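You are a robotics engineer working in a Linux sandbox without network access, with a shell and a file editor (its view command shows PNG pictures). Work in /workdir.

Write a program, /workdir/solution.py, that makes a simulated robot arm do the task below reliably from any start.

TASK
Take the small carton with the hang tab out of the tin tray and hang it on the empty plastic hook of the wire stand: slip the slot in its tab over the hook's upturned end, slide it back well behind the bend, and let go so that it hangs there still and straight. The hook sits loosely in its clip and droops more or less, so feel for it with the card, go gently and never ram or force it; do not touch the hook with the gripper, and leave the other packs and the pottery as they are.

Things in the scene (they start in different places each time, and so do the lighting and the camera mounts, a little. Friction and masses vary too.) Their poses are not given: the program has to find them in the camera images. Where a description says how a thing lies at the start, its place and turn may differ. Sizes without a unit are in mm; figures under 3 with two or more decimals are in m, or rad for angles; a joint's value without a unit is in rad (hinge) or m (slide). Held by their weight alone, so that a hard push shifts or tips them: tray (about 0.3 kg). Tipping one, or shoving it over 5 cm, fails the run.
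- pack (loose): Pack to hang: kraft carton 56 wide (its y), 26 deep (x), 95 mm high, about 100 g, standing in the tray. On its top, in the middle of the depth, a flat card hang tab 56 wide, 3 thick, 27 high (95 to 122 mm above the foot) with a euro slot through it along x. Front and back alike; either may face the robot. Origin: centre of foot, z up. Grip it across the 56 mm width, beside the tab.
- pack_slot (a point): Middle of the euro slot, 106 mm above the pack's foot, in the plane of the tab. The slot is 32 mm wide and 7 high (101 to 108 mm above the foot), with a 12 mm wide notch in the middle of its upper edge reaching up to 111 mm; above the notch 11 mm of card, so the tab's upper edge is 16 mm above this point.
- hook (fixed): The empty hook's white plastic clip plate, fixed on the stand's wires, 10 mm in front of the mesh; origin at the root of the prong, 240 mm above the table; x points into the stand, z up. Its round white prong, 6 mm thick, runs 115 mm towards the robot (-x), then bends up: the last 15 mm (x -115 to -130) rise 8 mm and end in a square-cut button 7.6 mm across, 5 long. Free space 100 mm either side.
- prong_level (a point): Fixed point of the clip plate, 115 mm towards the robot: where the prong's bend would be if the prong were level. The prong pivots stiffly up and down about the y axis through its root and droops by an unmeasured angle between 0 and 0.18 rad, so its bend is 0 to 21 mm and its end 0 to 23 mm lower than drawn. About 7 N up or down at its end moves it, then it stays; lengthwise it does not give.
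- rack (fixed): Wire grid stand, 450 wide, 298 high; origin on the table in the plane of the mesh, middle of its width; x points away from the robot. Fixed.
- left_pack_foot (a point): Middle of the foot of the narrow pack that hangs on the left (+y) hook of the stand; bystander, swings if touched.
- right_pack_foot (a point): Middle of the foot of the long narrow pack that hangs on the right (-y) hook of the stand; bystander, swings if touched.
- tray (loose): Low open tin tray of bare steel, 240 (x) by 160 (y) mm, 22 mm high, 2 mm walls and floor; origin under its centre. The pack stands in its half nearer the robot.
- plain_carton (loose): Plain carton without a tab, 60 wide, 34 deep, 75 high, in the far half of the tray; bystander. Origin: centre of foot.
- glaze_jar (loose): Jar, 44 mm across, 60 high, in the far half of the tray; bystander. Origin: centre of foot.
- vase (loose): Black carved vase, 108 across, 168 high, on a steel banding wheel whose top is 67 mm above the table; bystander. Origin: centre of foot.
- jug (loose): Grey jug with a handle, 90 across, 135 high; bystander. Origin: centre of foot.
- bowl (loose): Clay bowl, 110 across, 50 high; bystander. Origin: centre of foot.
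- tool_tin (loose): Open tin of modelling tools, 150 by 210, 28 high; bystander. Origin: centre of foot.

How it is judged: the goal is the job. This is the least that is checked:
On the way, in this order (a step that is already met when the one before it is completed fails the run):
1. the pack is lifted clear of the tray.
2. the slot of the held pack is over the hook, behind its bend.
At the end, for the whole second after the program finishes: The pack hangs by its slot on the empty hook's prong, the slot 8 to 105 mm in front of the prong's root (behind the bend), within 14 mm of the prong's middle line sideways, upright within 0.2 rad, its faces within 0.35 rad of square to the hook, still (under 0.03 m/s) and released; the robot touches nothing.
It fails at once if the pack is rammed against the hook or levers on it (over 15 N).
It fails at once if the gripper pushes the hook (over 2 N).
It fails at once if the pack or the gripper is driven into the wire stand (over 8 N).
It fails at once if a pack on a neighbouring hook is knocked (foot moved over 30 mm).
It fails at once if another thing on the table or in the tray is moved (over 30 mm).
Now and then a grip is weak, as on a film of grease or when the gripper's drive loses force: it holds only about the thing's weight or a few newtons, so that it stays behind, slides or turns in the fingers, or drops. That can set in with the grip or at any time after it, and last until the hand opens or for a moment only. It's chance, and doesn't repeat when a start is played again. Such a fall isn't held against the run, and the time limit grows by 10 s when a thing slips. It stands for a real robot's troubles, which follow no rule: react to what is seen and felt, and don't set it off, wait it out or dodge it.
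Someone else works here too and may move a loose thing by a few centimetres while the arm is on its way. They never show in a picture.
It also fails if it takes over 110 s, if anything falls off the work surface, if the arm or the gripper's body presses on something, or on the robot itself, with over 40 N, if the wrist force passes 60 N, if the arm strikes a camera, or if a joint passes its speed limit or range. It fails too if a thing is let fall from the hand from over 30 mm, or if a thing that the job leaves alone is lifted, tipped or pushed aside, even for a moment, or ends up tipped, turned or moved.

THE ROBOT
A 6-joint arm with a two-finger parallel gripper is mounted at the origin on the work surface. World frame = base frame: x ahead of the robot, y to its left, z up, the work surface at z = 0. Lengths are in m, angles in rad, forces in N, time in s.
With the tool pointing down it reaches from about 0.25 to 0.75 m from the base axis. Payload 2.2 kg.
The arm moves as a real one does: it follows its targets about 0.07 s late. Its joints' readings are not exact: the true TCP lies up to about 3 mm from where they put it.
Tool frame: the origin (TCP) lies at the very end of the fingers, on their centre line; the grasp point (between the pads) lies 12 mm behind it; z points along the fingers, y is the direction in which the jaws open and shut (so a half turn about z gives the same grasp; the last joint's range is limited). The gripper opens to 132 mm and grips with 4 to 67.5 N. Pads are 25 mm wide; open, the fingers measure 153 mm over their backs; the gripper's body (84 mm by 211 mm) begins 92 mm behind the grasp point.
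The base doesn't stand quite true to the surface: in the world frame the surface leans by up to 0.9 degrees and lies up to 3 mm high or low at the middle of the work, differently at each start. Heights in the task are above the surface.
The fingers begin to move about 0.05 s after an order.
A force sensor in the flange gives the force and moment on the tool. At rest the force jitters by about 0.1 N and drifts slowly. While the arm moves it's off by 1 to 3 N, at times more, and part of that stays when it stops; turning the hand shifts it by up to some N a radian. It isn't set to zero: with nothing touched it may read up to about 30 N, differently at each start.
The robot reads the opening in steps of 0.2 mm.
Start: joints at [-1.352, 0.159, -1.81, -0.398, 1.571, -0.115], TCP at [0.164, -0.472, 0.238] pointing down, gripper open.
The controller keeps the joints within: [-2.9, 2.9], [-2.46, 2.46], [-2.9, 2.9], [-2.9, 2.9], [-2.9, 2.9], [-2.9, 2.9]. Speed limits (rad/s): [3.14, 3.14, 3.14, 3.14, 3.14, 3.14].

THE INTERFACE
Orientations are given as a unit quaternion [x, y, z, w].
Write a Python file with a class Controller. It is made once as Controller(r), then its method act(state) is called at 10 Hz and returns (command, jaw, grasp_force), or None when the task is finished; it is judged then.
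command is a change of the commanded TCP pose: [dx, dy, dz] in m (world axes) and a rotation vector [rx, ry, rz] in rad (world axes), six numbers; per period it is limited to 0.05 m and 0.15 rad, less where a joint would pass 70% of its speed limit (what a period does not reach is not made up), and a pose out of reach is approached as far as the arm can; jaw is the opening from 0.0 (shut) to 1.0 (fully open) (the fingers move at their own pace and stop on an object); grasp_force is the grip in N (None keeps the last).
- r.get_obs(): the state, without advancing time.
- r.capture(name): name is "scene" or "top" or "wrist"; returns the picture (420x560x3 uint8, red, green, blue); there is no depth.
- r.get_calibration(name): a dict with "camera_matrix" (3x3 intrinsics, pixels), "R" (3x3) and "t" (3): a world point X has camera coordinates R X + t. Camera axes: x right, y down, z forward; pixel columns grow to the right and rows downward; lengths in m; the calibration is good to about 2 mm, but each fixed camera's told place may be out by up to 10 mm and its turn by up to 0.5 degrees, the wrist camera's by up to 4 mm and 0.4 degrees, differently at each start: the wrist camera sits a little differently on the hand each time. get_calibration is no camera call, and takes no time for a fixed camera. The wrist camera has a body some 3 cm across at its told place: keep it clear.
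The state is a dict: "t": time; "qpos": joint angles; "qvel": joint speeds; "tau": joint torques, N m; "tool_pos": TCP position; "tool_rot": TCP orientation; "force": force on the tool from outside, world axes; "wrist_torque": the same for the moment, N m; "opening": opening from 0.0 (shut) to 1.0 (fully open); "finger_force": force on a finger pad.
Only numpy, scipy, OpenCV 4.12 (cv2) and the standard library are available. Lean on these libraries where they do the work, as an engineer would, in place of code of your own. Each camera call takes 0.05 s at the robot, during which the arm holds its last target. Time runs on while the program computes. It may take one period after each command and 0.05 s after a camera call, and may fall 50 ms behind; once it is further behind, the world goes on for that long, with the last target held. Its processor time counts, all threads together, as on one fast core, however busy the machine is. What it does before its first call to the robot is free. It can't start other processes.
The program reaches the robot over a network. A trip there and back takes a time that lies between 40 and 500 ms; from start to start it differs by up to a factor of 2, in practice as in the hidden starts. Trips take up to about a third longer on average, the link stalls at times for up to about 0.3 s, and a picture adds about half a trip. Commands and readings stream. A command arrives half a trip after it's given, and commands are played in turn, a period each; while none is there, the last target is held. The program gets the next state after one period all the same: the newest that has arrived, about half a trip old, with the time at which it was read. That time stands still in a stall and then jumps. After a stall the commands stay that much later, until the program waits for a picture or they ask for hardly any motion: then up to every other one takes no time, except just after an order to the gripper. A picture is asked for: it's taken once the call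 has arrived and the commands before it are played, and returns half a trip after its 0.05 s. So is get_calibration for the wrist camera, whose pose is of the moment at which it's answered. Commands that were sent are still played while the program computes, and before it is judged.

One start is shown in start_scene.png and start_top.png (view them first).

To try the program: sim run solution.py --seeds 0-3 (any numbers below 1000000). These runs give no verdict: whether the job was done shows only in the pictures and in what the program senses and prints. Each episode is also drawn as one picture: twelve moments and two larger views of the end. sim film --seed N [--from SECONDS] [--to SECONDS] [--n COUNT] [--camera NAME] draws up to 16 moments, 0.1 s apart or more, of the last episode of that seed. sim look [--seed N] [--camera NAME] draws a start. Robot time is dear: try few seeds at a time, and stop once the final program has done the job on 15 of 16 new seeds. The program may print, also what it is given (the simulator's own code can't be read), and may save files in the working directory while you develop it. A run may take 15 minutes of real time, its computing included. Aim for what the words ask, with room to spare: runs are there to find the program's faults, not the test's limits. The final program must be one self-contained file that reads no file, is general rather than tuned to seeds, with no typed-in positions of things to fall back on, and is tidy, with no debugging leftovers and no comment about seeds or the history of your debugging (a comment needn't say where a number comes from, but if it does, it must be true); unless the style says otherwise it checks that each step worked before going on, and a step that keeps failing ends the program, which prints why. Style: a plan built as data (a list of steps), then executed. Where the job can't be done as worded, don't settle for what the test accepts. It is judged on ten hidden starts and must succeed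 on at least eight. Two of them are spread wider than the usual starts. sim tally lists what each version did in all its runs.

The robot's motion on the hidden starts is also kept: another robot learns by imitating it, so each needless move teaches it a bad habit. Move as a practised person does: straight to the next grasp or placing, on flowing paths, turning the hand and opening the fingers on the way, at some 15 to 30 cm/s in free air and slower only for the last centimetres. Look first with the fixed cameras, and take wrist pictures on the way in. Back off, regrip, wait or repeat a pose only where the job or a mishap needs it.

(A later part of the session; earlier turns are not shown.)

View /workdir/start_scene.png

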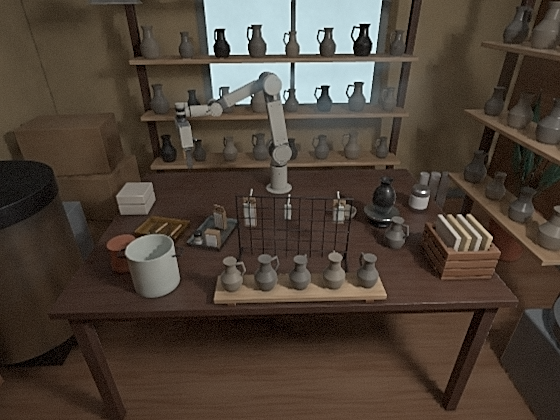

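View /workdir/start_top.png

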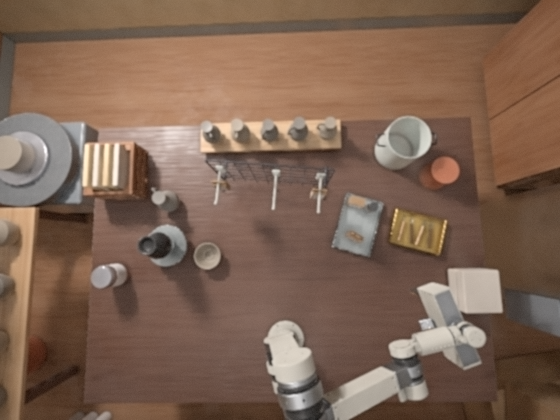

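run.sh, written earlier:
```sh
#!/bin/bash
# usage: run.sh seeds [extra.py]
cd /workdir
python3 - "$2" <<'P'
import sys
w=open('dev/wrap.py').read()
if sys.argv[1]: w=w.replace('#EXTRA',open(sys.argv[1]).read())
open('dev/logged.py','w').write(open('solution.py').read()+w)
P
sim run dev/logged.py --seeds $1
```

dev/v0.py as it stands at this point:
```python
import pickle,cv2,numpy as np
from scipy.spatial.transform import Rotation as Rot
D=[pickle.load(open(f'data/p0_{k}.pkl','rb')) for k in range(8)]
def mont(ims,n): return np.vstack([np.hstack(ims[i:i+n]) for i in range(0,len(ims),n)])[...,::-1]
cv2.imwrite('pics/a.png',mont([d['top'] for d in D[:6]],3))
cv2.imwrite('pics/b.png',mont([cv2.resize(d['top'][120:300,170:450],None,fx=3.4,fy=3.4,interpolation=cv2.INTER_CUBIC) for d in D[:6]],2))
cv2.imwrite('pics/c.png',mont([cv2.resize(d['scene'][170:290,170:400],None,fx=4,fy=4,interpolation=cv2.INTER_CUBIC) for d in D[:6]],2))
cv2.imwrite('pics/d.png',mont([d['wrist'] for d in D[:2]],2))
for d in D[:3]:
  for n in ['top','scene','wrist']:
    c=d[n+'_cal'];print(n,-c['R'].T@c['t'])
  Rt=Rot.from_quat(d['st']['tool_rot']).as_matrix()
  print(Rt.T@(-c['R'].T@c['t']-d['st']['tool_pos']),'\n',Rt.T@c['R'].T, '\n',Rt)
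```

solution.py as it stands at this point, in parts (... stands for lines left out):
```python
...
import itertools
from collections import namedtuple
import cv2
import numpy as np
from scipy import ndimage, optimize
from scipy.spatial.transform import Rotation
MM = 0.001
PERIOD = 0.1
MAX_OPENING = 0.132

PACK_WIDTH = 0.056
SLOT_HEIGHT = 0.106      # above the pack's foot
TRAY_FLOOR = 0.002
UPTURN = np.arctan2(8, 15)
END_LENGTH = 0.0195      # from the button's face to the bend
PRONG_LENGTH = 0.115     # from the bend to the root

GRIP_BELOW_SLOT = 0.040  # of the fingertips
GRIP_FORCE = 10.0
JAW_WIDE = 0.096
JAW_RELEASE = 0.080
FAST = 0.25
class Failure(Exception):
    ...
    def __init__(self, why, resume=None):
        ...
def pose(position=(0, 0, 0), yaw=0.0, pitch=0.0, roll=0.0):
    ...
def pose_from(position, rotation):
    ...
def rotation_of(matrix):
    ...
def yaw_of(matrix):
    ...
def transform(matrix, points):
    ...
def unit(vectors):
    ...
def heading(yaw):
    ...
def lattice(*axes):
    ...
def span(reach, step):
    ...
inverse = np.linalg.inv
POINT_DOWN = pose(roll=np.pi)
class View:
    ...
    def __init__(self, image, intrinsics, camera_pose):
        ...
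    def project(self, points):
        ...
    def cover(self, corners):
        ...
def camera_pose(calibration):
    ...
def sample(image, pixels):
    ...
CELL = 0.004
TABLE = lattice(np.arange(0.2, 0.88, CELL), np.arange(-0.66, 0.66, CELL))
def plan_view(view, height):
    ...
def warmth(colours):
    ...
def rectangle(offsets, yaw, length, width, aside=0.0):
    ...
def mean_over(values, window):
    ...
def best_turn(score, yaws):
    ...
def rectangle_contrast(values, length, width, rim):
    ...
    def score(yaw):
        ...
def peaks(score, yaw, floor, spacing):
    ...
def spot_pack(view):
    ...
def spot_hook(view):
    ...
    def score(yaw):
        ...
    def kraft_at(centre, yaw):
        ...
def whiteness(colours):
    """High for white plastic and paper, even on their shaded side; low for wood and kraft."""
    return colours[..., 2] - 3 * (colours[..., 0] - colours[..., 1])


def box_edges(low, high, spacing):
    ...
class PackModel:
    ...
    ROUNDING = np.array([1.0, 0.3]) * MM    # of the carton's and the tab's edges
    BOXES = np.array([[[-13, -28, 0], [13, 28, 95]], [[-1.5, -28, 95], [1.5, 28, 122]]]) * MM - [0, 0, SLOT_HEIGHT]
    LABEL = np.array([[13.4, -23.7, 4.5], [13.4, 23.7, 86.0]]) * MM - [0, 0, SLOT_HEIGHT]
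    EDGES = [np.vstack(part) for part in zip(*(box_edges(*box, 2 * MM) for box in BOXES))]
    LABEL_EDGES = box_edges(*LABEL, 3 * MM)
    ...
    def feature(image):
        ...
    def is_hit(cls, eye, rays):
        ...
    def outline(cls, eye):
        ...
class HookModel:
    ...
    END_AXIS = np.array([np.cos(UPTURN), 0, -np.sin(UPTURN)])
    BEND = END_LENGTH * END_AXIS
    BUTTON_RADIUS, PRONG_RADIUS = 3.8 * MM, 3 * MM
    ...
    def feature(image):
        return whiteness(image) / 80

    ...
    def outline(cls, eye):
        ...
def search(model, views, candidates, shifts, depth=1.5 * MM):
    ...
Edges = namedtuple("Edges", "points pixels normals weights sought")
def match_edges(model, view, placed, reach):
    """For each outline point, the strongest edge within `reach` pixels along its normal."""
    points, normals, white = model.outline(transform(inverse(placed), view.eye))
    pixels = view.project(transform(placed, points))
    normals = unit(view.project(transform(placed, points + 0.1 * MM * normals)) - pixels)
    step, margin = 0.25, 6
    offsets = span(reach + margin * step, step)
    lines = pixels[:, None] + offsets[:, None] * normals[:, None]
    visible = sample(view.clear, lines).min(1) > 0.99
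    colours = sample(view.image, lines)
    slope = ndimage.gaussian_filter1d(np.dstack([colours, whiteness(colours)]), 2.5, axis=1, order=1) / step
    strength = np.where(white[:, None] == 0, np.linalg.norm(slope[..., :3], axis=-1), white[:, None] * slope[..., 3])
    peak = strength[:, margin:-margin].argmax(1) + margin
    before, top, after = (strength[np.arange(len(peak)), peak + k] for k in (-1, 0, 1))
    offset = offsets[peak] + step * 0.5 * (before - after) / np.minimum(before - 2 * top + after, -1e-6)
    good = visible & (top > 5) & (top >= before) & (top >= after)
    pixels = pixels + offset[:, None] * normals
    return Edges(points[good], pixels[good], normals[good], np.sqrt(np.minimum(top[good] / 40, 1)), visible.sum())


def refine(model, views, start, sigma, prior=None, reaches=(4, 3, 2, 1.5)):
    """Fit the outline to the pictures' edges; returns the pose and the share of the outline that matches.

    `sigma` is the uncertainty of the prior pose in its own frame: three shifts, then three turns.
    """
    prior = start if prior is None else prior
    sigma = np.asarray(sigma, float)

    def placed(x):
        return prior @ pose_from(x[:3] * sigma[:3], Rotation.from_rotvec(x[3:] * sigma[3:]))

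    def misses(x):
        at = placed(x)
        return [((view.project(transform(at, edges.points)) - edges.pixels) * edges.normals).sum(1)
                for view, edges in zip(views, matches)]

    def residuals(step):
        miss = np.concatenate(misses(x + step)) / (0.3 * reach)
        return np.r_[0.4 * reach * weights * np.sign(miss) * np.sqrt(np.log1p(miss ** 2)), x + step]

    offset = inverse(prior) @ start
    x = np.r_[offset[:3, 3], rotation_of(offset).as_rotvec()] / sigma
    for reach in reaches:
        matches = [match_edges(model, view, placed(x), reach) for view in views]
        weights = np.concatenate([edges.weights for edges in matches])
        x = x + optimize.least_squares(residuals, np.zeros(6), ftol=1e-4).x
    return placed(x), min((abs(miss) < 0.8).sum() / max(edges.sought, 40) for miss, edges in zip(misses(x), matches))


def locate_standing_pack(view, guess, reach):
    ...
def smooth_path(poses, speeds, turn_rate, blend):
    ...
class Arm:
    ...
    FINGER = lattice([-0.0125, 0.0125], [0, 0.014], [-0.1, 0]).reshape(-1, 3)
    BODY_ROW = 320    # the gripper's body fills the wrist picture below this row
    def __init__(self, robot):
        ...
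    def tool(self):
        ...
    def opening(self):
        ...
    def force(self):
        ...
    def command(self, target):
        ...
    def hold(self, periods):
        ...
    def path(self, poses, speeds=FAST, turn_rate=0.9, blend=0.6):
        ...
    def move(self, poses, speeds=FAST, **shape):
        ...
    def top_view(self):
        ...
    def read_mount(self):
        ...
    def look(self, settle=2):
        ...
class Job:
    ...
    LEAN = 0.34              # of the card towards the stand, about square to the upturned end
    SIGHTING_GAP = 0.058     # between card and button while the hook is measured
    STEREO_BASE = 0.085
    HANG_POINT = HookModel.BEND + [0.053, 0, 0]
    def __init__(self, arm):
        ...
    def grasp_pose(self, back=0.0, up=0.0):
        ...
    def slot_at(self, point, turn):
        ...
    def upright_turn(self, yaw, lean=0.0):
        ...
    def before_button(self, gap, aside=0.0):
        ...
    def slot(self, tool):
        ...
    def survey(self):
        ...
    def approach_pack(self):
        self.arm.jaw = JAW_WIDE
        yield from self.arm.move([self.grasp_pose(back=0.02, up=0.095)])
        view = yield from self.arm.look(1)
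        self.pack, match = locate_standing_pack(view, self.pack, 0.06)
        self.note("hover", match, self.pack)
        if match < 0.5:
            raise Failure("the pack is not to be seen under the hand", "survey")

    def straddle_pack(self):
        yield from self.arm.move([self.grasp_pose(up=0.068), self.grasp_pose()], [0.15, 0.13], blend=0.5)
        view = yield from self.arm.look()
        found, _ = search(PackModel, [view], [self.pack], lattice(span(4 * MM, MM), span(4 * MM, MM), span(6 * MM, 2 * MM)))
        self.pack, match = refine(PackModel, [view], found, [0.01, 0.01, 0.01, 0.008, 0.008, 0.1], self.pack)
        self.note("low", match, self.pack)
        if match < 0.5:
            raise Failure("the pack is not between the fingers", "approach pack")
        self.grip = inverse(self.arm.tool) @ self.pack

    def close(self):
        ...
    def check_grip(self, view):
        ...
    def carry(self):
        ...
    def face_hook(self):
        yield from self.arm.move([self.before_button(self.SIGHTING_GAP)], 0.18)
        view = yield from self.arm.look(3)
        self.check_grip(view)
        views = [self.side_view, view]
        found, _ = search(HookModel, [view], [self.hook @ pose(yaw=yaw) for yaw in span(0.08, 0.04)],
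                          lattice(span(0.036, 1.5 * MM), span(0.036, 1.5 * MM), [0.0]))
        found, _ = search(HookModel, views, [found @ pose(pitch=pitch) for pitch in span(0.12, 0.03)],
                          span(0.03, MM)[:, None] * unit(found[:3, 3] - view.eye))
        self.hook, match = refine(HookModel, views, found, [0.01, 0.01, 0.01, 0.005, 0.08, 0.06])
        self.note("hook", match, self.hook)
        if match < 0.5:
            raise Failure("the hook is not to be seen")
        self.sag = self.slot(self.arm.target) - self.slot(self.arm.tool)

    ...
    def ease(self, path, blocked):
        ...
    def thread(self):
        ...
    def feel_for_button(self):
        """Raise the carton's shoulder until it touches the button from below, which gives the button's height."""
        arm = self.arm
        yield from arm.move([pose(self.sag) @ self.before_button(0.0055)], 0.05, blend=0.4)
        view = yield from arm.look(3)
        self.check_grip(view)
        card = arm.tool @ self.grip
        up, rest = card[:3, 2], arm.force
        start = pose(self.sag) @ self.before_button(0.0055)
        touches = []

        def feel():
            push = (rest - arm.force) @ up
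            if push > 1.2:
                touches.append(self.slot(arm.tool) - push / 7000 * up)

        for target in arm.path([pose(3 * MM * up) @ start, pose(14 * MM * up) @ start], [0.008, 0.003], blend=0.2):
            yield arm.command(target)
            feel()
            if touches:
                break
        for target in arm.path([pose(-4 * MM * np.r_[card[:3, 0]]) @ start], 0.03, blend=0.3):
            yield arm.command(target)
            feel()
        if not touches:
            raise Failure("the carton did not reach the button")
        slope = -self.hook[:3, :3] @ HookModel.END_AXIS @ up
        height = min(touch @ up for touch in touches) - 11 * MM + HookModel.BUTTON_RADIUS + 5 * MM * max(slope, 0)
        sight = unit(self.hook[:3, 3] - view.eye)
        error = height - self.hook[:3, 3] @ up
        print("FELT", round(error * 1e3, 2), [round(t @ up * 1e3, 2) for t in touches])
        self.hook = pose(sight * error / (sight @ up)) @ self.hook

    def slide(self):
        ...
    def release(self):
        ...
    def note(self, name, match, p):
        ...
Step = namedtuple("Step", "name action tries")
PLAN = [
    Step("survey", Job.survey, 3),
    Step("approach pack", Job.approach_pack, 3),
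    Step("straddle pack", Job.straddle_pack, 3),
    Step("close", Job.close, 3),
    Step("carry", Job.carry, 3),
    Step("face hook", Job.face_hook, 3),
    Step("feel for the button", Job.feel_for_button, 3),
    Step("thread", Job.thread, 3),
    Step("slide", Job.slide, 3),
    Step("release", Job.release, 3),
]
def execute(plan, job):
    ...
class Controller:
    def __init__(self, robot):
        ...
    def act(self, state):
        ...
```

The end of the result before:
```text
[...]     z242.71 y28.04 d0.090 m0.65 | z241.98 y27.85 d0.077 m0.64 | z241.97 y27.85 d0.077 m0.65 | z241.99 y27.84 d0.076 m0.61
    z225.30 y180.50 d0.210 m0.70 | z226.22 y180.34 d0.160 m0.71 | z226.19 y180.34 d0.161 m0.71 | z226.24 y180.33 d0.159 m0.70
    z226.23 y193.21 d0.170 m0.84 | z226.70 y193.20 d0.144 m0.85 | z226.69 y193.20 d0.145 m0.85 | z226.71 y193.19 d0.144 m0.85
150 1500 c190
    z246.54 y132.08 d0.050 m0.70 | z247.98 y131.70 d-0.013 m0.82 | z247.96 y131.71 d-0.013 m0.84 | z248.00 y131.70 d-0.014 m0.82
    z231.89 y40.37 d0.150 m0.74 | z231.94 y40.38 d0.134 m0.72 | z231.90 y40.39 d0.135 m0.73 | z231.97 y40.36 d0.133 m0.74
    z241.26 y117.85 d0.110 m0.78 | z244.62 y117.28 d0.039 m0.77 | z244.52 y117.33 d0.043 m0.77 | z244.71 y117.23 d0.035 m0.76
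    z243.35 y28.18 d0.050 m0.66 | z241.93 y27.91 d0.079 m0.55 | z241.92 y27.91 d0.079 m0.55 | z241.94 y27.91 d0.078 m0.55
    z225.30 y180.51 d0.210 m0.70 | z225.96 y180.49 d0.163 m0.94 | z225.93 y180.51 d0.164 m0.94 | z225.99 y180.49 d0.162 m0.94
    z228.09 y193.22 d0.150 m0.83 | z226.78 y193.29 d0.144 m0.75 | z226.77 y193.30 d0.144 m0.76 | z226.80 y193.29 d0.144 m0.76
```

```bash
cd /workdir; python3 - <<'E'
s=open('solution.py').read()
s=s.replace("return colours[..., 2] - 3 * (colours[..., 0] - colours[..., 1])","""red, green, blue = np.moveaxis(colours, -1, 0)
    return 80 * np.log(blue + 20) - 1500 * (red - green) / (red + green + 20)""")
open('solution.py','w').write(s)
E
cat > dev/off5.py <<'E'
exec(open('dev/rp.py').read())
import solution as S
D=[]
for f in sorted(glob.glob('data/r_*')):
    L=load(f[7:12]);V=views(L);D.append((V[2:4],V[3].after[0] if '46807' not in f else pose([.5096,.0278,.2416],.103,-.082)))
for up in(.47,.49,.51):
  for Ln in(.0185,.0195,.0205,.0215,.022):
    HookModel.END_AXIS=np.array([np.cos(up),0,-np.sin(up)]);HookModel.BEND=Ln*HookModel.END_AXIS
    R=[refine(HookModel,V,H,[0.01, 0.01, 0.01, 0.005, 0.08, 0.06]) for V,H in D]
    print(up,Ln,' | '.join('z%.2f d%.3f m%.2f'%(r[2,3]*1e3,-rotation_of(r).as_euler('ZYX')[1],m) for r,m in R),np.mean([m for r,m in R]))
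E
python3 dev/off5.py
```

```text
0.47 0.0185 z247.82 d-0.028 m0.79 | z231.73 d0.117 m0.74 | z244.40 d0.024 m0.77 | z241.65 d0.067 m0.54 | z225.62 d0.151 m0.95 | z226.49 d0.134 m0.74 0.7552319409061369
0.47 0.0195 z247.79 d-0.016 m0.82 | z231.69 d0.126 m0.74 | z244.35 d0.033 m0.79 | z241.59 d0.077 m0.53 | z225.70 d0.160 m0.93 | z226.46 d0.142 m0.73 0.7571295181262446
0.47 0.0205 z247.76 d-0.007 m0.90 | z231.66 d0.135 m0.78 | z244.37 d0.040 m0.76 | z241.69 d0.084 m0.54 | z225.69 d0.170 m0.96 | z226.53 d0.147 m0.71 0.7768054301633581
0.47 0.0215 z247.64 d0.006 m0.92 | z231.69 d0.145 m0.80 | z244.30 d0.050 m0.76 | z241.78 d0.092 m0.51 | z225.58 d0.181 m0.94 | z226.62 d0.154 m0.75 0.7791528997480901
0.47 0.022 z247.58 d0.011 m0.87 | z231.72 d0.149 m0.78 | z244.26 d0.054 m0.74 | z241.84 d0.097 m0.49 | z225.54 d0.185 m0.96 | z226.68 d0.158 m0.75 0.7659601217016089
0.49 0.0185 z248.09 d-0.027 m0.79 | z231.89 d0.120 m0.78 | z244.60 d0.027 m0.76 | z241.87 d0.069 m0.55 | z225.87 d0.153 m0.93 | z226.68 d0.136 m0.73 0.7554800119856542
0.49 0.0195 z248.06 d-0.014 m0.81 | z231.83 d0.131 m0.75 | z244.56 d0.036 m0.79 | z241.80 d0.080 m0.53 | z225.93 d0.162 m0.93 | z226.67 d0.144 m0.74 0.7586915580050507
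0.49 0.0205 z248.02 d-0.005 m0.89 | z231.81 d0.139 m0.75 | z244.56 d0.044 m0.76 | z241.85 d0.088 m0.54 | z225.90 d0.173 m0.96 | z226.73 d0.150 m0.70 0.7694258198106696
0.49 0.0215 z247.88 d0.008 m0.89 | z231.79 d0.151 m0.78 | z244.49 d0.054 m0.75 | z241.92 d0.097 m0.52 | z225.81 d0.184 m0.94 | z226.79 d0.158 m0.74 0.7703494456908445
0.49 0.022 z247.83 d0.014 m0.86 | z231.79 d0.156 m0.79 | z244.44 d0.059 m0.73 | z241.90 d0.106 m0.51 | z225.75 d0.189 m0.95 | z226.78 d0.164 m0.77 0.7674670076537291
0.51 0.0185 z248.35 d-0.027 m0.79 | z232.04 d0.124 m0.74 | z244.77 d0.029 m0.75 | z242.06 d0.072 m0.55 | z226.06 d0.157 m0.91 | z226.88 d0.137 m0.71 0.7414935368812795
0.51 0.0195 z248.30 d-0.012 m0.81 | z232.00 d0.135 m0.74 | z244.76 d0.039 m0.77 | z242.00 d0.083 m0.53 | z226.10 d0.166 m0.93 | z226.86 d0.146 m0.70 0.7469946662623332
0.51 0.0205 z248.25 d-0.001 m0.85 | z231.96 d0.144 m0.74 | z244.67 d0.050 m0.73 | z242.01 d0.093 m0.54 | z226.07 d0.177 m0.95 | z226.90 d0.154 m0.70 0.7527574361095793
0.51 0.0215 z248.13 d0.010 m0.86 | z231.91 d0.156 m0.75 | z244.66 d0.057 m0.71 | z242.00 d0.104 m0.53 | z225.98 d0.189 m0.93 | z226.90 d0.163 m0.71 0.7469532758358949
0.51 0.022 z248.04 d0.018 m0.82 | z231.84 d0.164 m0.72 | z244.59 d0.064 m0.67 | z241.98 d0.111 m0.54 | z225.95 d0.194 m0.91 | z226.87 d0.170 m0.74 0.7346157817776198
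```

```bash
cd /workdir; python3 - <<'E'
s=open('solution.py').read()
s=s.replace("END_LENGTH = 0.0195 ","END_LENGTH = 0.0205 ")
s=s.replace('''then three turns.
    """''','''then three turns.
    Pictures before the last may be out by about a pixel row, from the error in the camera's turn.
    """''')
s=s.replace("Rotation.from_rotvec(x[3:] * sigma[3:])","Rotation.from_rotvec(x[3:6] * sigma[3:])")
s=s.replace('''        return [((view.project(transform(at, edges.points)) - edges.pixels) * edges.normals).sum(1)
''','''        return [((view.project(transform(at, edges.points)) + [0, x[6] * (view is not views[-1])] - edges.pixels) * edges.normals).sum(1)
''')
s=s.replace("x = np.r_[offset[:3, 3], rotation_of(offset).as_rotvec()] / sigma","x = np.r_[offset[:3, 3] / sigma[:3], rotation_of(offset).as_rotvec() / sigma[3:], 0.0]").replace("residuals, np.zeros(6)","residuals, np.zeros(7)")
s=s.replace('''        found, _ = search(HookModel, views, [found @ pose(pitch=pitch) for pitch in span(0.12, 0.03)],
                          span(0.03, MM)[:, None] * unit(found[:3, 3] - view.eye))
''','''        found, _ = refine(HookModel, [view], found, [0.005, 0.005, 1e-5, 1e-4, 1e-4, 0.05])
        found, _ = search(HookModel, views, [found @ pose(pitch=pitch) for pitch in span(0.12, 0.02)],
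                          span(0.035, 0.7 * MM)[:, None] * unit(found[:3, 3] - view.eye), depth=MM)
''').replace('''        if match < 0.5:
            raise Failure("the hook''','''        if match < 0.35:
            raise Failure("the hook''').replace("whiteness(image) / 80","whiteness(image) / 120").replace("top[good] / 40","top[good] / 50")
s=s.replace("push / 7000","push / 10000").replace("[0.008, 0.003], blend=0.2","[0.008, 0.0025], blend=0.2")
s=s.replace('''        for target in arm.path([pose(-4 * MM * np.r_[card[:3, 0]]) @ start], 0.03, blend=0.3):
''','''        away = pose(-3 * MM * card[:3, 0]) @ start
        for target in arm.path([away], 0.05, blend=0.1) + [away] * 5:
''').replace("height = min(touch","height = max(touch").replace("[round(t @ up * 1e3, 2) for t in touches]","(np.array(touches) @ up * 1e3).round(2)")
open('solution.py','w').write(s)
E
python3 dev/off5.py | grep '0.49 0.0205'
cat > dev/gauge.py <<'E'
def gauge(self):
    arm=self.arm
    yield from arm.hold(4)
    base=arm.target;out=[]
    up=(base@self.grip)[:3,2]
    for sg in (1,-1):
        rest=arm.force;T=[]
        def feel():
            f=(rest-arm.force)@up*sg
            if f>1.2:
                q=transform(inverse(self.hook),self.slot(arm.tool)-sg*f/1e4*up)
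                T.append(q@[np.sin(UPTURN),0,np.cos(UPTURN)])
        for k in range(1,36):
            yield arm.command(pose(sg*up*k*0.0002)@base);feel()
            if T: break
        for k in range(8):
            yield arm.command(base);feel()
        out.append(np.mean(T)*1e3)
    print('GAUGE',np.round(out,2),round(np.mean(out),2));_LOG['gauge']=(np.mean(out),self.hook)
PLAN.insert([s.name for s in PLAN].index('slide'),Step('gauge',gauge,1))
E
dev/run.sh 6-13 dev/gauge.py | grep -v 'grip\|drawn'
```

```text
0.49 0.0205 z247.93 d-0.002 m0.87 | z231.79 d0.138 m0.75 | z244.49 d0.048 m0.74 | z241.81 d0.087 m0.68 | z225.89 d0.174 m0.96 | z226.63 d0.150 m0.69 0.7836374298855234
seed 6: ran (33.03 s, 0.72 s of it while the program computed)
  peaks (forces smoothed over 0.04 s; joint_speed as a share of its limit): {'wrist_N': 8.2, 'joint_speed': 0.22}
  printed:
    hover 3.5 0.96 [ 462.9 -372.4  109.4] [-0.203  0.017  0.001]
    low 5.7 0.97 [ 462.4 -372.1  111.9] [-0.202  0.023  0.001]
    hook 11.3 0.65 [509.6  27.8 241.9] [ 0.104 -0.086 -0.   ]
    FELT -0.42 [402.19 402.2  402.14 402.09 402.13]
    GAUGE [ 1.95 -2.36] -0.21
    The pack hangs on the hook.
    log 46807
seed 7: ran (37.12 s, 0.7 s of it while the program computed)
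  peaks (forces smoothed over 0.04 s; joint_speed as a share of its limit): {'wrist_N': 5.8, 'joint_speed': 0.29}
  printed:
    hover 4.8 0.78 [ 457.6 -166.9  102.4] [ 0.38  -0.003  0.006]
    low 7.2 0.84 [ 457.7 -166.4  107.4] [0.38  0.004 0.01 ]
    hook 13.4 0.71 [532.9 248.8 230.8] [ 0.038 -0.178  0.006]
    FELT 0.11 [408.17 408.17 408.23 408.19 408.19 408.16 408.2 ]
    GAUGE [ 2.08 -2.22] -0.07
    The pack hangs on the hook.
    log 63032
seed 8: ran (33.85 s, 0.72 s of it while the program computed)
  peaks (forces smoothed over 0.04 s; joint_speed as a share of its limit): {'wrist_N': 5.5, 'joint_speed': 0.18}
  printed:
    hover 4.0 0.95 [ 518.7 -348.8  105.2] [-0.056  0.011 -0.005]
    low 6.2 0.91 [ 518.8 -348.2  107.1] [-0.051  0.015 -0.006]
    hook 12.2 0.72 [560.9 151.4 231.6] [ 0.029 -0.125  0.002]
    FELT -1.1 [409.17 409.16 409.19 409.15 409.1 ]
    GAUGE [ 1.98 -2.32] -0.17
    The pack hangs on the hook.
    log 33703
seed 9: ran (32.09 s, 0.73 s of it while the program computed)
  peaks (forces smoothed over 0.04 s; joint_speed as a share of its limit): {'wrist_N': 5.42, 'joint_speed': 0.29}
  printed:
    hover 4.1 0.85 [ 506.9 -274.4  105.5] [0.334 0.008 0.002]
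    low 6.2 0.81 [ 505.6 -273.3  107.4] [ 0.341  0.018 -0.004]
    hook 11.7 1.0 [580.2 107.1 246.6] [-0.06  -0.005  0.   ]
    FELT -1.75 [426.96 426.96 426.92 426.9  426.93]
    GAUGE [ 1.69 -2.47] -0.39
    The pack hangs on the hook.
    log 13666
seed 10: ran (32.63 s, 0.72 s of it while the program computed)
  peaks (forces smoothed over 0.04 s; joint_speed as a share of its limit): {'wrist_N': 5.99, 'joint_speed': 0.23}
  printed:
    hover 3.8 0.91 [ 483.5 -237.2  102.7] [-0.091  0.013  0.004]
    low 6.0 0.9 [ 482.7 -236.7  104.7] [-0.085  0.019  0.007]
    hook 11.8 0.67 [542.7 174.5 249.1] [-0.105  0.005  0.001]
    FELT 1.18 [396.54 396.58 396.6  396.63 396.61]
    GAUGE [ 1.75 -2.33] -0.29
    The pack hangs on the hook.
    log 93608
seed 11: ran (33.6 s, 0.75 s of it while the program computed)
  peaks (forces smoothed over 0.04 s; joint_speed as a share of its limit): {'wrist_N': 7.16, 'joint_speed': 0.29}
  printed:
    hover 4.0 0.9 [ 497.9 -271.1  102.1] [-0.454 -0.001 -0.007]
    low 6.3 0.9 [ 497.2 -269.4  102.7] [-0.462  0.003 -0.007]
    hook 11.9 0.77 [553.3 104.6 231.8] [ 0.096 -0.099  0.001]
    FELT -0.89 [409.38 409.38 409.38 409.34 409.33 409.51]
    GAUGE [ 1.84 -2.52] -0.34
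    The pack hangs on the hook.
    log 04559
seed 12: ran (38.22 s, 0.78 s of it while the program computed)
  peaks (forces smoothed over 0.04 s; joint_speed as a share of its limit): {'wrist_N': 10.56, 'joint_speed': 0.19}
  printed:
    hover 4.0 0.67 [ 392.2 -341.8   98.4] [-0.41  -0.     0.002]
    low 6.5 0.81 [ 393.2 -342.4  107.4] [-0.406  0.013  0.002]
    hook 13.7 0.93 [457.7 246.1 247.3] [-0.073 -0.038 -0.004]
    FELT -4.07 [361.08 361.14 361.7  362.29 362.65 362.88 362.87 363.09]
    'thread': the card met the button; going on from 'feel for the button'.
    FELT 0.01 [364.02 364.03 364.03 364.01 363.97 363.93 364.11]
    GAUGE [1.48 0.28] 0.88
    The pack hangs on the hook.
    log 14562
seed 13: ran (32.69 s, 0.73 s of it while the program computed)
  peaks (forces smoothed over 0.04 s; joint_speed as a share of its limit): {'wrist_N': 5.22, 'joint_speed': 0.32}
  printed:
    hover 4.0 0.87 [ 505.2 -261.5  104.1] [-0.309  0.002 -0.003]
    low 6.2 0.87 [ 504.7 -260.3  106.9] [-0.297  0.009 -0.004]
    hook 11.7 0.99 [560.6  85.6 239.4] [ 0.093 -0.083  0.   ]
    FELT -1.8 [419.34 419.37 419.35 419.34 419.37 413.45]
    GAUGE [ 1.93 -2.41] -0.24
    The pack hangs on the hook.
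    log 05351
8 run
```

```bash
cd /workdir; cat >> dev/rp.py <<'E'
TRUTH={'32161':1.4,'46186':-2.05,'42704':-2.0,'53877':-1.5,'53792':-2.2,'46807':-.63,'63032':.04,'33703':-1.27,'13666':-2.14,'93608':.89,'04559':-1.23,'05351':-2.04,'14562':-5.5}
E
mkdir -p data/gt; cp data/r_* data/gt; sed -i "s#def load(k): .*#def load(k,d=''): return pickle.load(open(f'/workdir/data/{d}r_{k}.pkl','rb'))#" dev/rp.py; python3 - <<'E'
exec(open('dev/rp.py').read())
ims=[]
for k in list(TRUTH)[1:]:
    V=views(load(k));v=V[1];im=draw(v,[(PackModel,v.tool@v.after[1],(0,255,0))],(205,190,355,305),4);cv2.putText(im,f'{k} {TRUTH[k]}',(3,34),0,.6,(255,0,0));ims.append(im)
cv2.imwrite('pics/a.png',np.vstack([np.hstack(ims[i:i+3]) for i in range(0,12,3)])[...,::-1])
trace(load('14562'),['feel for the button','thread','gauge'],2)
E
```

View /workdir/pics/a.png

```text
feel for the button 12.85 cmd [-58.64  10.27 -13.61] meas [-59.09   7.89 -12.97] F [0. 0. 0.] 10.0 55.7
feel for the button 13.95 cmd [-54.48   9.47 -12.59] meas [-58.98  10.36 -12.8 ] F [ 0.21 -0.22 -0.  ] 10.0 55.7
feel for the button 14.18 cmd [-45.61   7.76 -10.42] meas [-59.17  10.23 -12.99] F [ 0.37 -0.06 -0.21] 10.0 55.7
feel for the button 14.38 cmd [-36.54   6.02  -8.2 ] meas [-59.17  10.23 -13.  ] F [0.33 0.13 0.05] 10.0 55.7
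feel for the button 14.57 cmd [-27.47   4.28  -5.99] meas [-57.14  10.59 -11.18] F [ 0.49 -0.15 -0.35] 10.0 55.7
feel for the button 14.78 cmd [-18.4    2.53  -3.77] meas [-48.41   8.41  -9.89] F [-0.14 -0.53 -0.63] 10.0 55.7
feel for the button 14.96 cmd [-9.52  0.83 -1.6 ] meas [-39.54   6.29  -7.89] F [ 0.15 -0.82 -0.73] 10.0 55.7
feel for the button 15.18 cmd [-5.37  0.03 -0.58] meas [-29.56   4.17  -5.54] F [-0.5   0.18 -1.2 ] 10.0 55.7
feel for the button 15.38 cmd [-5.28  0.01 -0.56] meas [-20.12   2.34  -3.23] F [ 0.59  0.02 -0.61] 10.0 55.7
feel for the button 15.57 cmd [-5.28  0.01 -0.56] meas [-11.52   0.69  -1.14] F [ 0.47  0.08 -0.75] 10.0 55.7
feel for the button 16.53 cmd [-5.29  0.02  0.24] meas [-5.51 -0.55 -0.16] F [-0.24 -0.11 -1.87] 10.0 55.7
feel for the button 16.73 cmd [-5.51 -0.    1.81] meas [-5.51 -0.55 -0.17] F [-0.22 -0.27 -1.76] 10.0 55.7
feel for the button 16.93 cmd [-5.63 -0.02  2.73] meas [-5.47 -0.5  -0.04] F [-0.8 -0.5 -3. ] 10.0 55.7
feel for the button 17.13 cmd [-6.96  0.04  1.05] meas [-5.6  -0.51  0.16] F [ 0.29 -0.16 -6.37] 10.0 55.7
feel for the button 17.32 cmd [-8.26  0.11 -0.88] meas [-6.   -0.52  1.03] F [ 0.85  0.04 -9.27] 10.0 55.7
feel for the button 17.52 cmd [-8.26  0.11 -0.88] meas [-6.22 -0.43  1.98] F [-1.03 -0.65 -9.61] 10.0 55.7
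feel for the button 17.72 cmd [-8.26  0.11 -0.88] meas [-6.24 -0.44  2.22] F [-1.65 -0.9  -9.82] 10.0 55.7
thread 17.93 cmd [-6.15 -0.04  2.92] meas [-4.9  -0.89  6.15] F [ 1.15  0.19 -3.74] 10.0 55.7
thread 18.12 cmd [-4.79  0.    1.12] meas [-5.61 -1.22  5.9 ] F [ 0.73 -0.39 -1.71] 10.0 55.7
thread 18.32 cmd [-5.64  0.01 -0.29] meas [-5.95 -1.42  5.5 ] F [ 0.22  0.01 -0.4 ] 10.0 55.7
feel for the button 18.49 cmd [-5.76  0.01 -0.53] meas [-6.04 -1.53  5.04] F [ 0.11 -0.25 -0.12] 10.0 55.7
feel for the button 18.73 cmd [-5.43  0.01 -0.55] meas [-5.55 -1.34  4.39] F [ 0.49 -0.36  0.22] 10.0 55.7
feel for the button 18.93 cmd [-5.28  0.01 -0.56] meas [-6.   -0.71  2.63] F [ 0.69 -0.43  0.92] 10.0 55.7
feel for the button 19.13 cmd [-5.28  0.01 -0.56] meas [-6.57 -0.45  1.05] F [ 0.76 -0.33  0.02] 10.0 55.7
feel for the button 19.32 cmd [-5.26 -0.   -0.44] meas [-6.42 -0.47  0.81] F [0.61 0.03 0.11] 10.0 55.7
feel for the button 20.27 cmd [-5.43 -0.01  1.02] meas [-5.91 -0.46 -0.38] F [0.83 0.08 0.14] 10.0 55.7
feel for the button 20.47 cmd [-5.59 -0.02  2.45] meas [-5.91 -0.46 -0.39] F [ 0.61 -0.07  0.18] 10.0 55.7
feel for the button 20.67 cmd [-5.65 -0.02  2.98] meas [-5.9  -0.46 -0.38] F [ 0.48 -0.2  -0.28] 10.0 55.7
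feel for the button 20.84 cmd [-5.7  -0.03  3.47] meas [-5.18  0.22  1.94] F [ 0.53 -0.24 -0.41] 10.0 55.7
feel for the button 21.05 cmd [-5.75 -0.03  3.96] meas [-5.58  0.26  3.17] F [ 0.41 -0.56 -0.51] 10.0 55.7
feel for the button 21.27 cmd [-5.8  -0.04  4.46] meas [-5.98  0.15  3.41] F [ 0.92 -0.45 -0.55] 10.0 55.7
feel for the button 21.48 cmd [-5.86 -0.04  4.95] meas [-6.14  0.14  3.78] F [ 0.68 -0.3  -0.33] 10.0 55.7
feel for the button 21.66 cmd [-5.91 -0.05  5.45] meas [-6.23  0.17  4.16] F [ 0.25 -0.57 -0.38] 10.0 55.7
feel for the button 21.87 cmd [-5.96 -0.05  5.94] meas [-6.31  0.21  4.6 ] F [ 0.32 -0.45 -0.5 ] 10.0 55.7
feel for the button 22.06 cmd [-6.01 -0.06  6.44] meas [-6.39  0.26  5.01] F [ 0.58  0.03 -0.55] 10.0 55.7
feel for the button 22.27 cmd [-6.06 -0.06  6.93] meas [-6.04 -0.38  5.65] F [ 0.49 -0.01 -0.41] 10.0 55.7
feel for the button 22.47 cmd [-6.6  -0.02  5.3 ] meas [-6.12 -0.5   5.93] F [ 0.8   0.22 -1.76] 10.0 55.7
feel for the button 22.67 cmd [-8.26  0.11 -0.87] meas [-6.24 -0.57  6.14] F [ 1.57  0.59 -3.86] 10.0 55.7
feel for the button 22.88 cmd [-8.26  0.11 -0.87] meas [-6.39 -0.63  6.33] F [ 2.53  0.82 -6.37] 10.0 55.7
feel for the button 23.07 cmd [-8.26  0.11 -0.87] meas [-6.59 -0.63  6.64] F [ 2.21  1.24 -8.36] 10.0 55.7
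thread 23.23 cmd [-8.16  0.11 -0.85] meas [-6.85 -1.05  5.11] F [ 0.34  0.48 -0.15] 10.0 55.7
thread 23.47 cmd [-5.83  0.11 -0.64] meas [-7.62 -1.88  1.96] F [ 0.33 -0.24  0.02] 10.0 55.7
thread 23.67 cmd [-3.7   0.3  -0.94] meas [-7.78 -1.99  1.36] F [ 1.   -0.58 -0.03] 10.0 55.7
thread 23.88 cmd [-2.64  0.3  -1.  ] meas [-8.51 -0.84  0.9 ] F [ 0.78 -0.08 -0.26] 10.0 55.7
thread 24.06 cmd [-1.67  0.3  -1.05] meas [-8.51 -0.72  0.79] F [0.9  0.08 0.27] 10.0 55.7
thread 24.24 cmd [-0.7   0.4  -0.88] meas [-6.45 -0.25 -1.22] F [ 0.08 -0.2  -0.41] 10.0 55.7
thread 24.47 cmd [ 0.28  0.27 -0.74] meas [-4.12  0.76 -0.69] F [ 0.35 -0.63 -0.04] 10.0 55.7
thread 24.66 cmd [ 1.26  0.08 -0.63] meas [-3.15  1.16 -0.62] F [ 0.55 -0.23  0.13] 10.0 55.7
thread 24.85 cmd [ 2.23 -0.12 -0.56] meas [-2.23  1.54 -0.43] F [-0.19  0.38 -0.23] 10.0 55.7
thread 25.07 cmd [ 3.3  -0.27 -0.61] meas [-0.43  0.45  0.12] F [ 0.33 -0.44 -0.78] 10.0 55.7
thread 25.27 cmd [ 5.41 -0.26 -0.79] meas [ 0.9  -0.18  0.39] F [ 0.41 -0.32 -0.43] 10.0 55.7
thread 25.47 cmd [ 7.66 -0.19 -1.02] meas [ 1.9  -0.44  0.52] F [ 0.1  -0.3  -0.59] 10.0 55.7
thread 25.66 cmd [ 8.25 -0.07 -1.17] meas [ 2.84 -0.63  0.46] F [ 0.03  0.24 -0.13] 10.0 55.7
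gauge 25.86 cmd [ 8.25 -0.07 -1.17] meas [ 4.53 -0.7   0.21] F [-0.14  0.28 -0.4 ] 10.0 55.7
gauge 26.07 cmd [ 8.25 -0.07 -1.17] meas [ 6.88 -0.73 -0.26] F [ 0.12  0.32 -0.31] 10.0 55.7
gauge 26.27 cmd [ 8.21 -0.08 -0.78] meas [ 7.76 -0.72 -0.58] F [ 0.39 -0.53 -0.06] 10.0 55.7
gauge 26.46 cmd [ 8.17 -0.08 -0.38] meas [ 7.76 -0.72 -0.58] F [ 0.43 -0.53  0.05] 10.0 55.7
gauge 26.67 cmd [ 8.13 -0.08  0.02] meas [ 7.93 -0.63 -0.4 ] F [ 0.39 -0.13  0.08] 10.0 55.7
gauge 26.86 cmd [ 8.09 -0.09  0.42] meas [ 7.99 -0.58 -0.28] F [ 0.21 -0.69 -0.15] 10.0 55.7
gauge 27.07 cmd [ 8.05 -0.09  0.82] meas [ 8.31 -0.29  0.73] F [ 0.25 -0.17 -0.46] 10.0 55.7
gauge 27.27 cmd [ 8.25 -0.07 -1.17] meas [ 8.44 -0.17  1.13] F [ 0.56  0.   -1.19] 10.0 55.7
gauge 27.47 cmd [ 8.25 -0.07 -1.17] meas [ 8.06 -0.32  1.17] F [ 0.97  0.04 -1.07] 10.0 55.7
gauge 27.67 cmd [ 8.25 -0.07 -1.17] meas [ 7.82 -0.39  1.28] F [ 0.9  -0.02 -1.45] 10.0 55.7
gauge 27.87 cmd [ 8.25 -0.07 -1.17] meas [ 7.73 -0.4   1.36] F [ 0.87  0.04 -2.11] 10.0 55.7
gauge 28.07 cmd [ 8.27 -0.07 -1.37] meas [ 8.1  -0.27  1.26] F [-0.09 -0.49 -1.43] 10.0 55.7
gauge 28.27 cmd [ 8.25 -0.07 -1.17] meas [ 8.2  -0.37  0.52] F [ 0.32 -0.45 -0.05] 10.0 55.7
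gauge 28.48 cmd [ 8.25 -0.07 -1.17] meas [ 8.06 -0.53 -0.08] F [ 0.37 -0.43 -0.06] 10.0 55.7
gauge 28.67 cmd [ 8.25 -0.07 -1.17] meas [ 8.04 -0.57 -0.32] F [ 0.4  -0.26  0.1 ] 10.0 55.7
gauge 28.88 cmd [ 8.25 -0.07 -1.17] meas [ 8.03 -0.63 -0.66] F [ 0.48 -0.17 -0.09] 10.0 55.7
```

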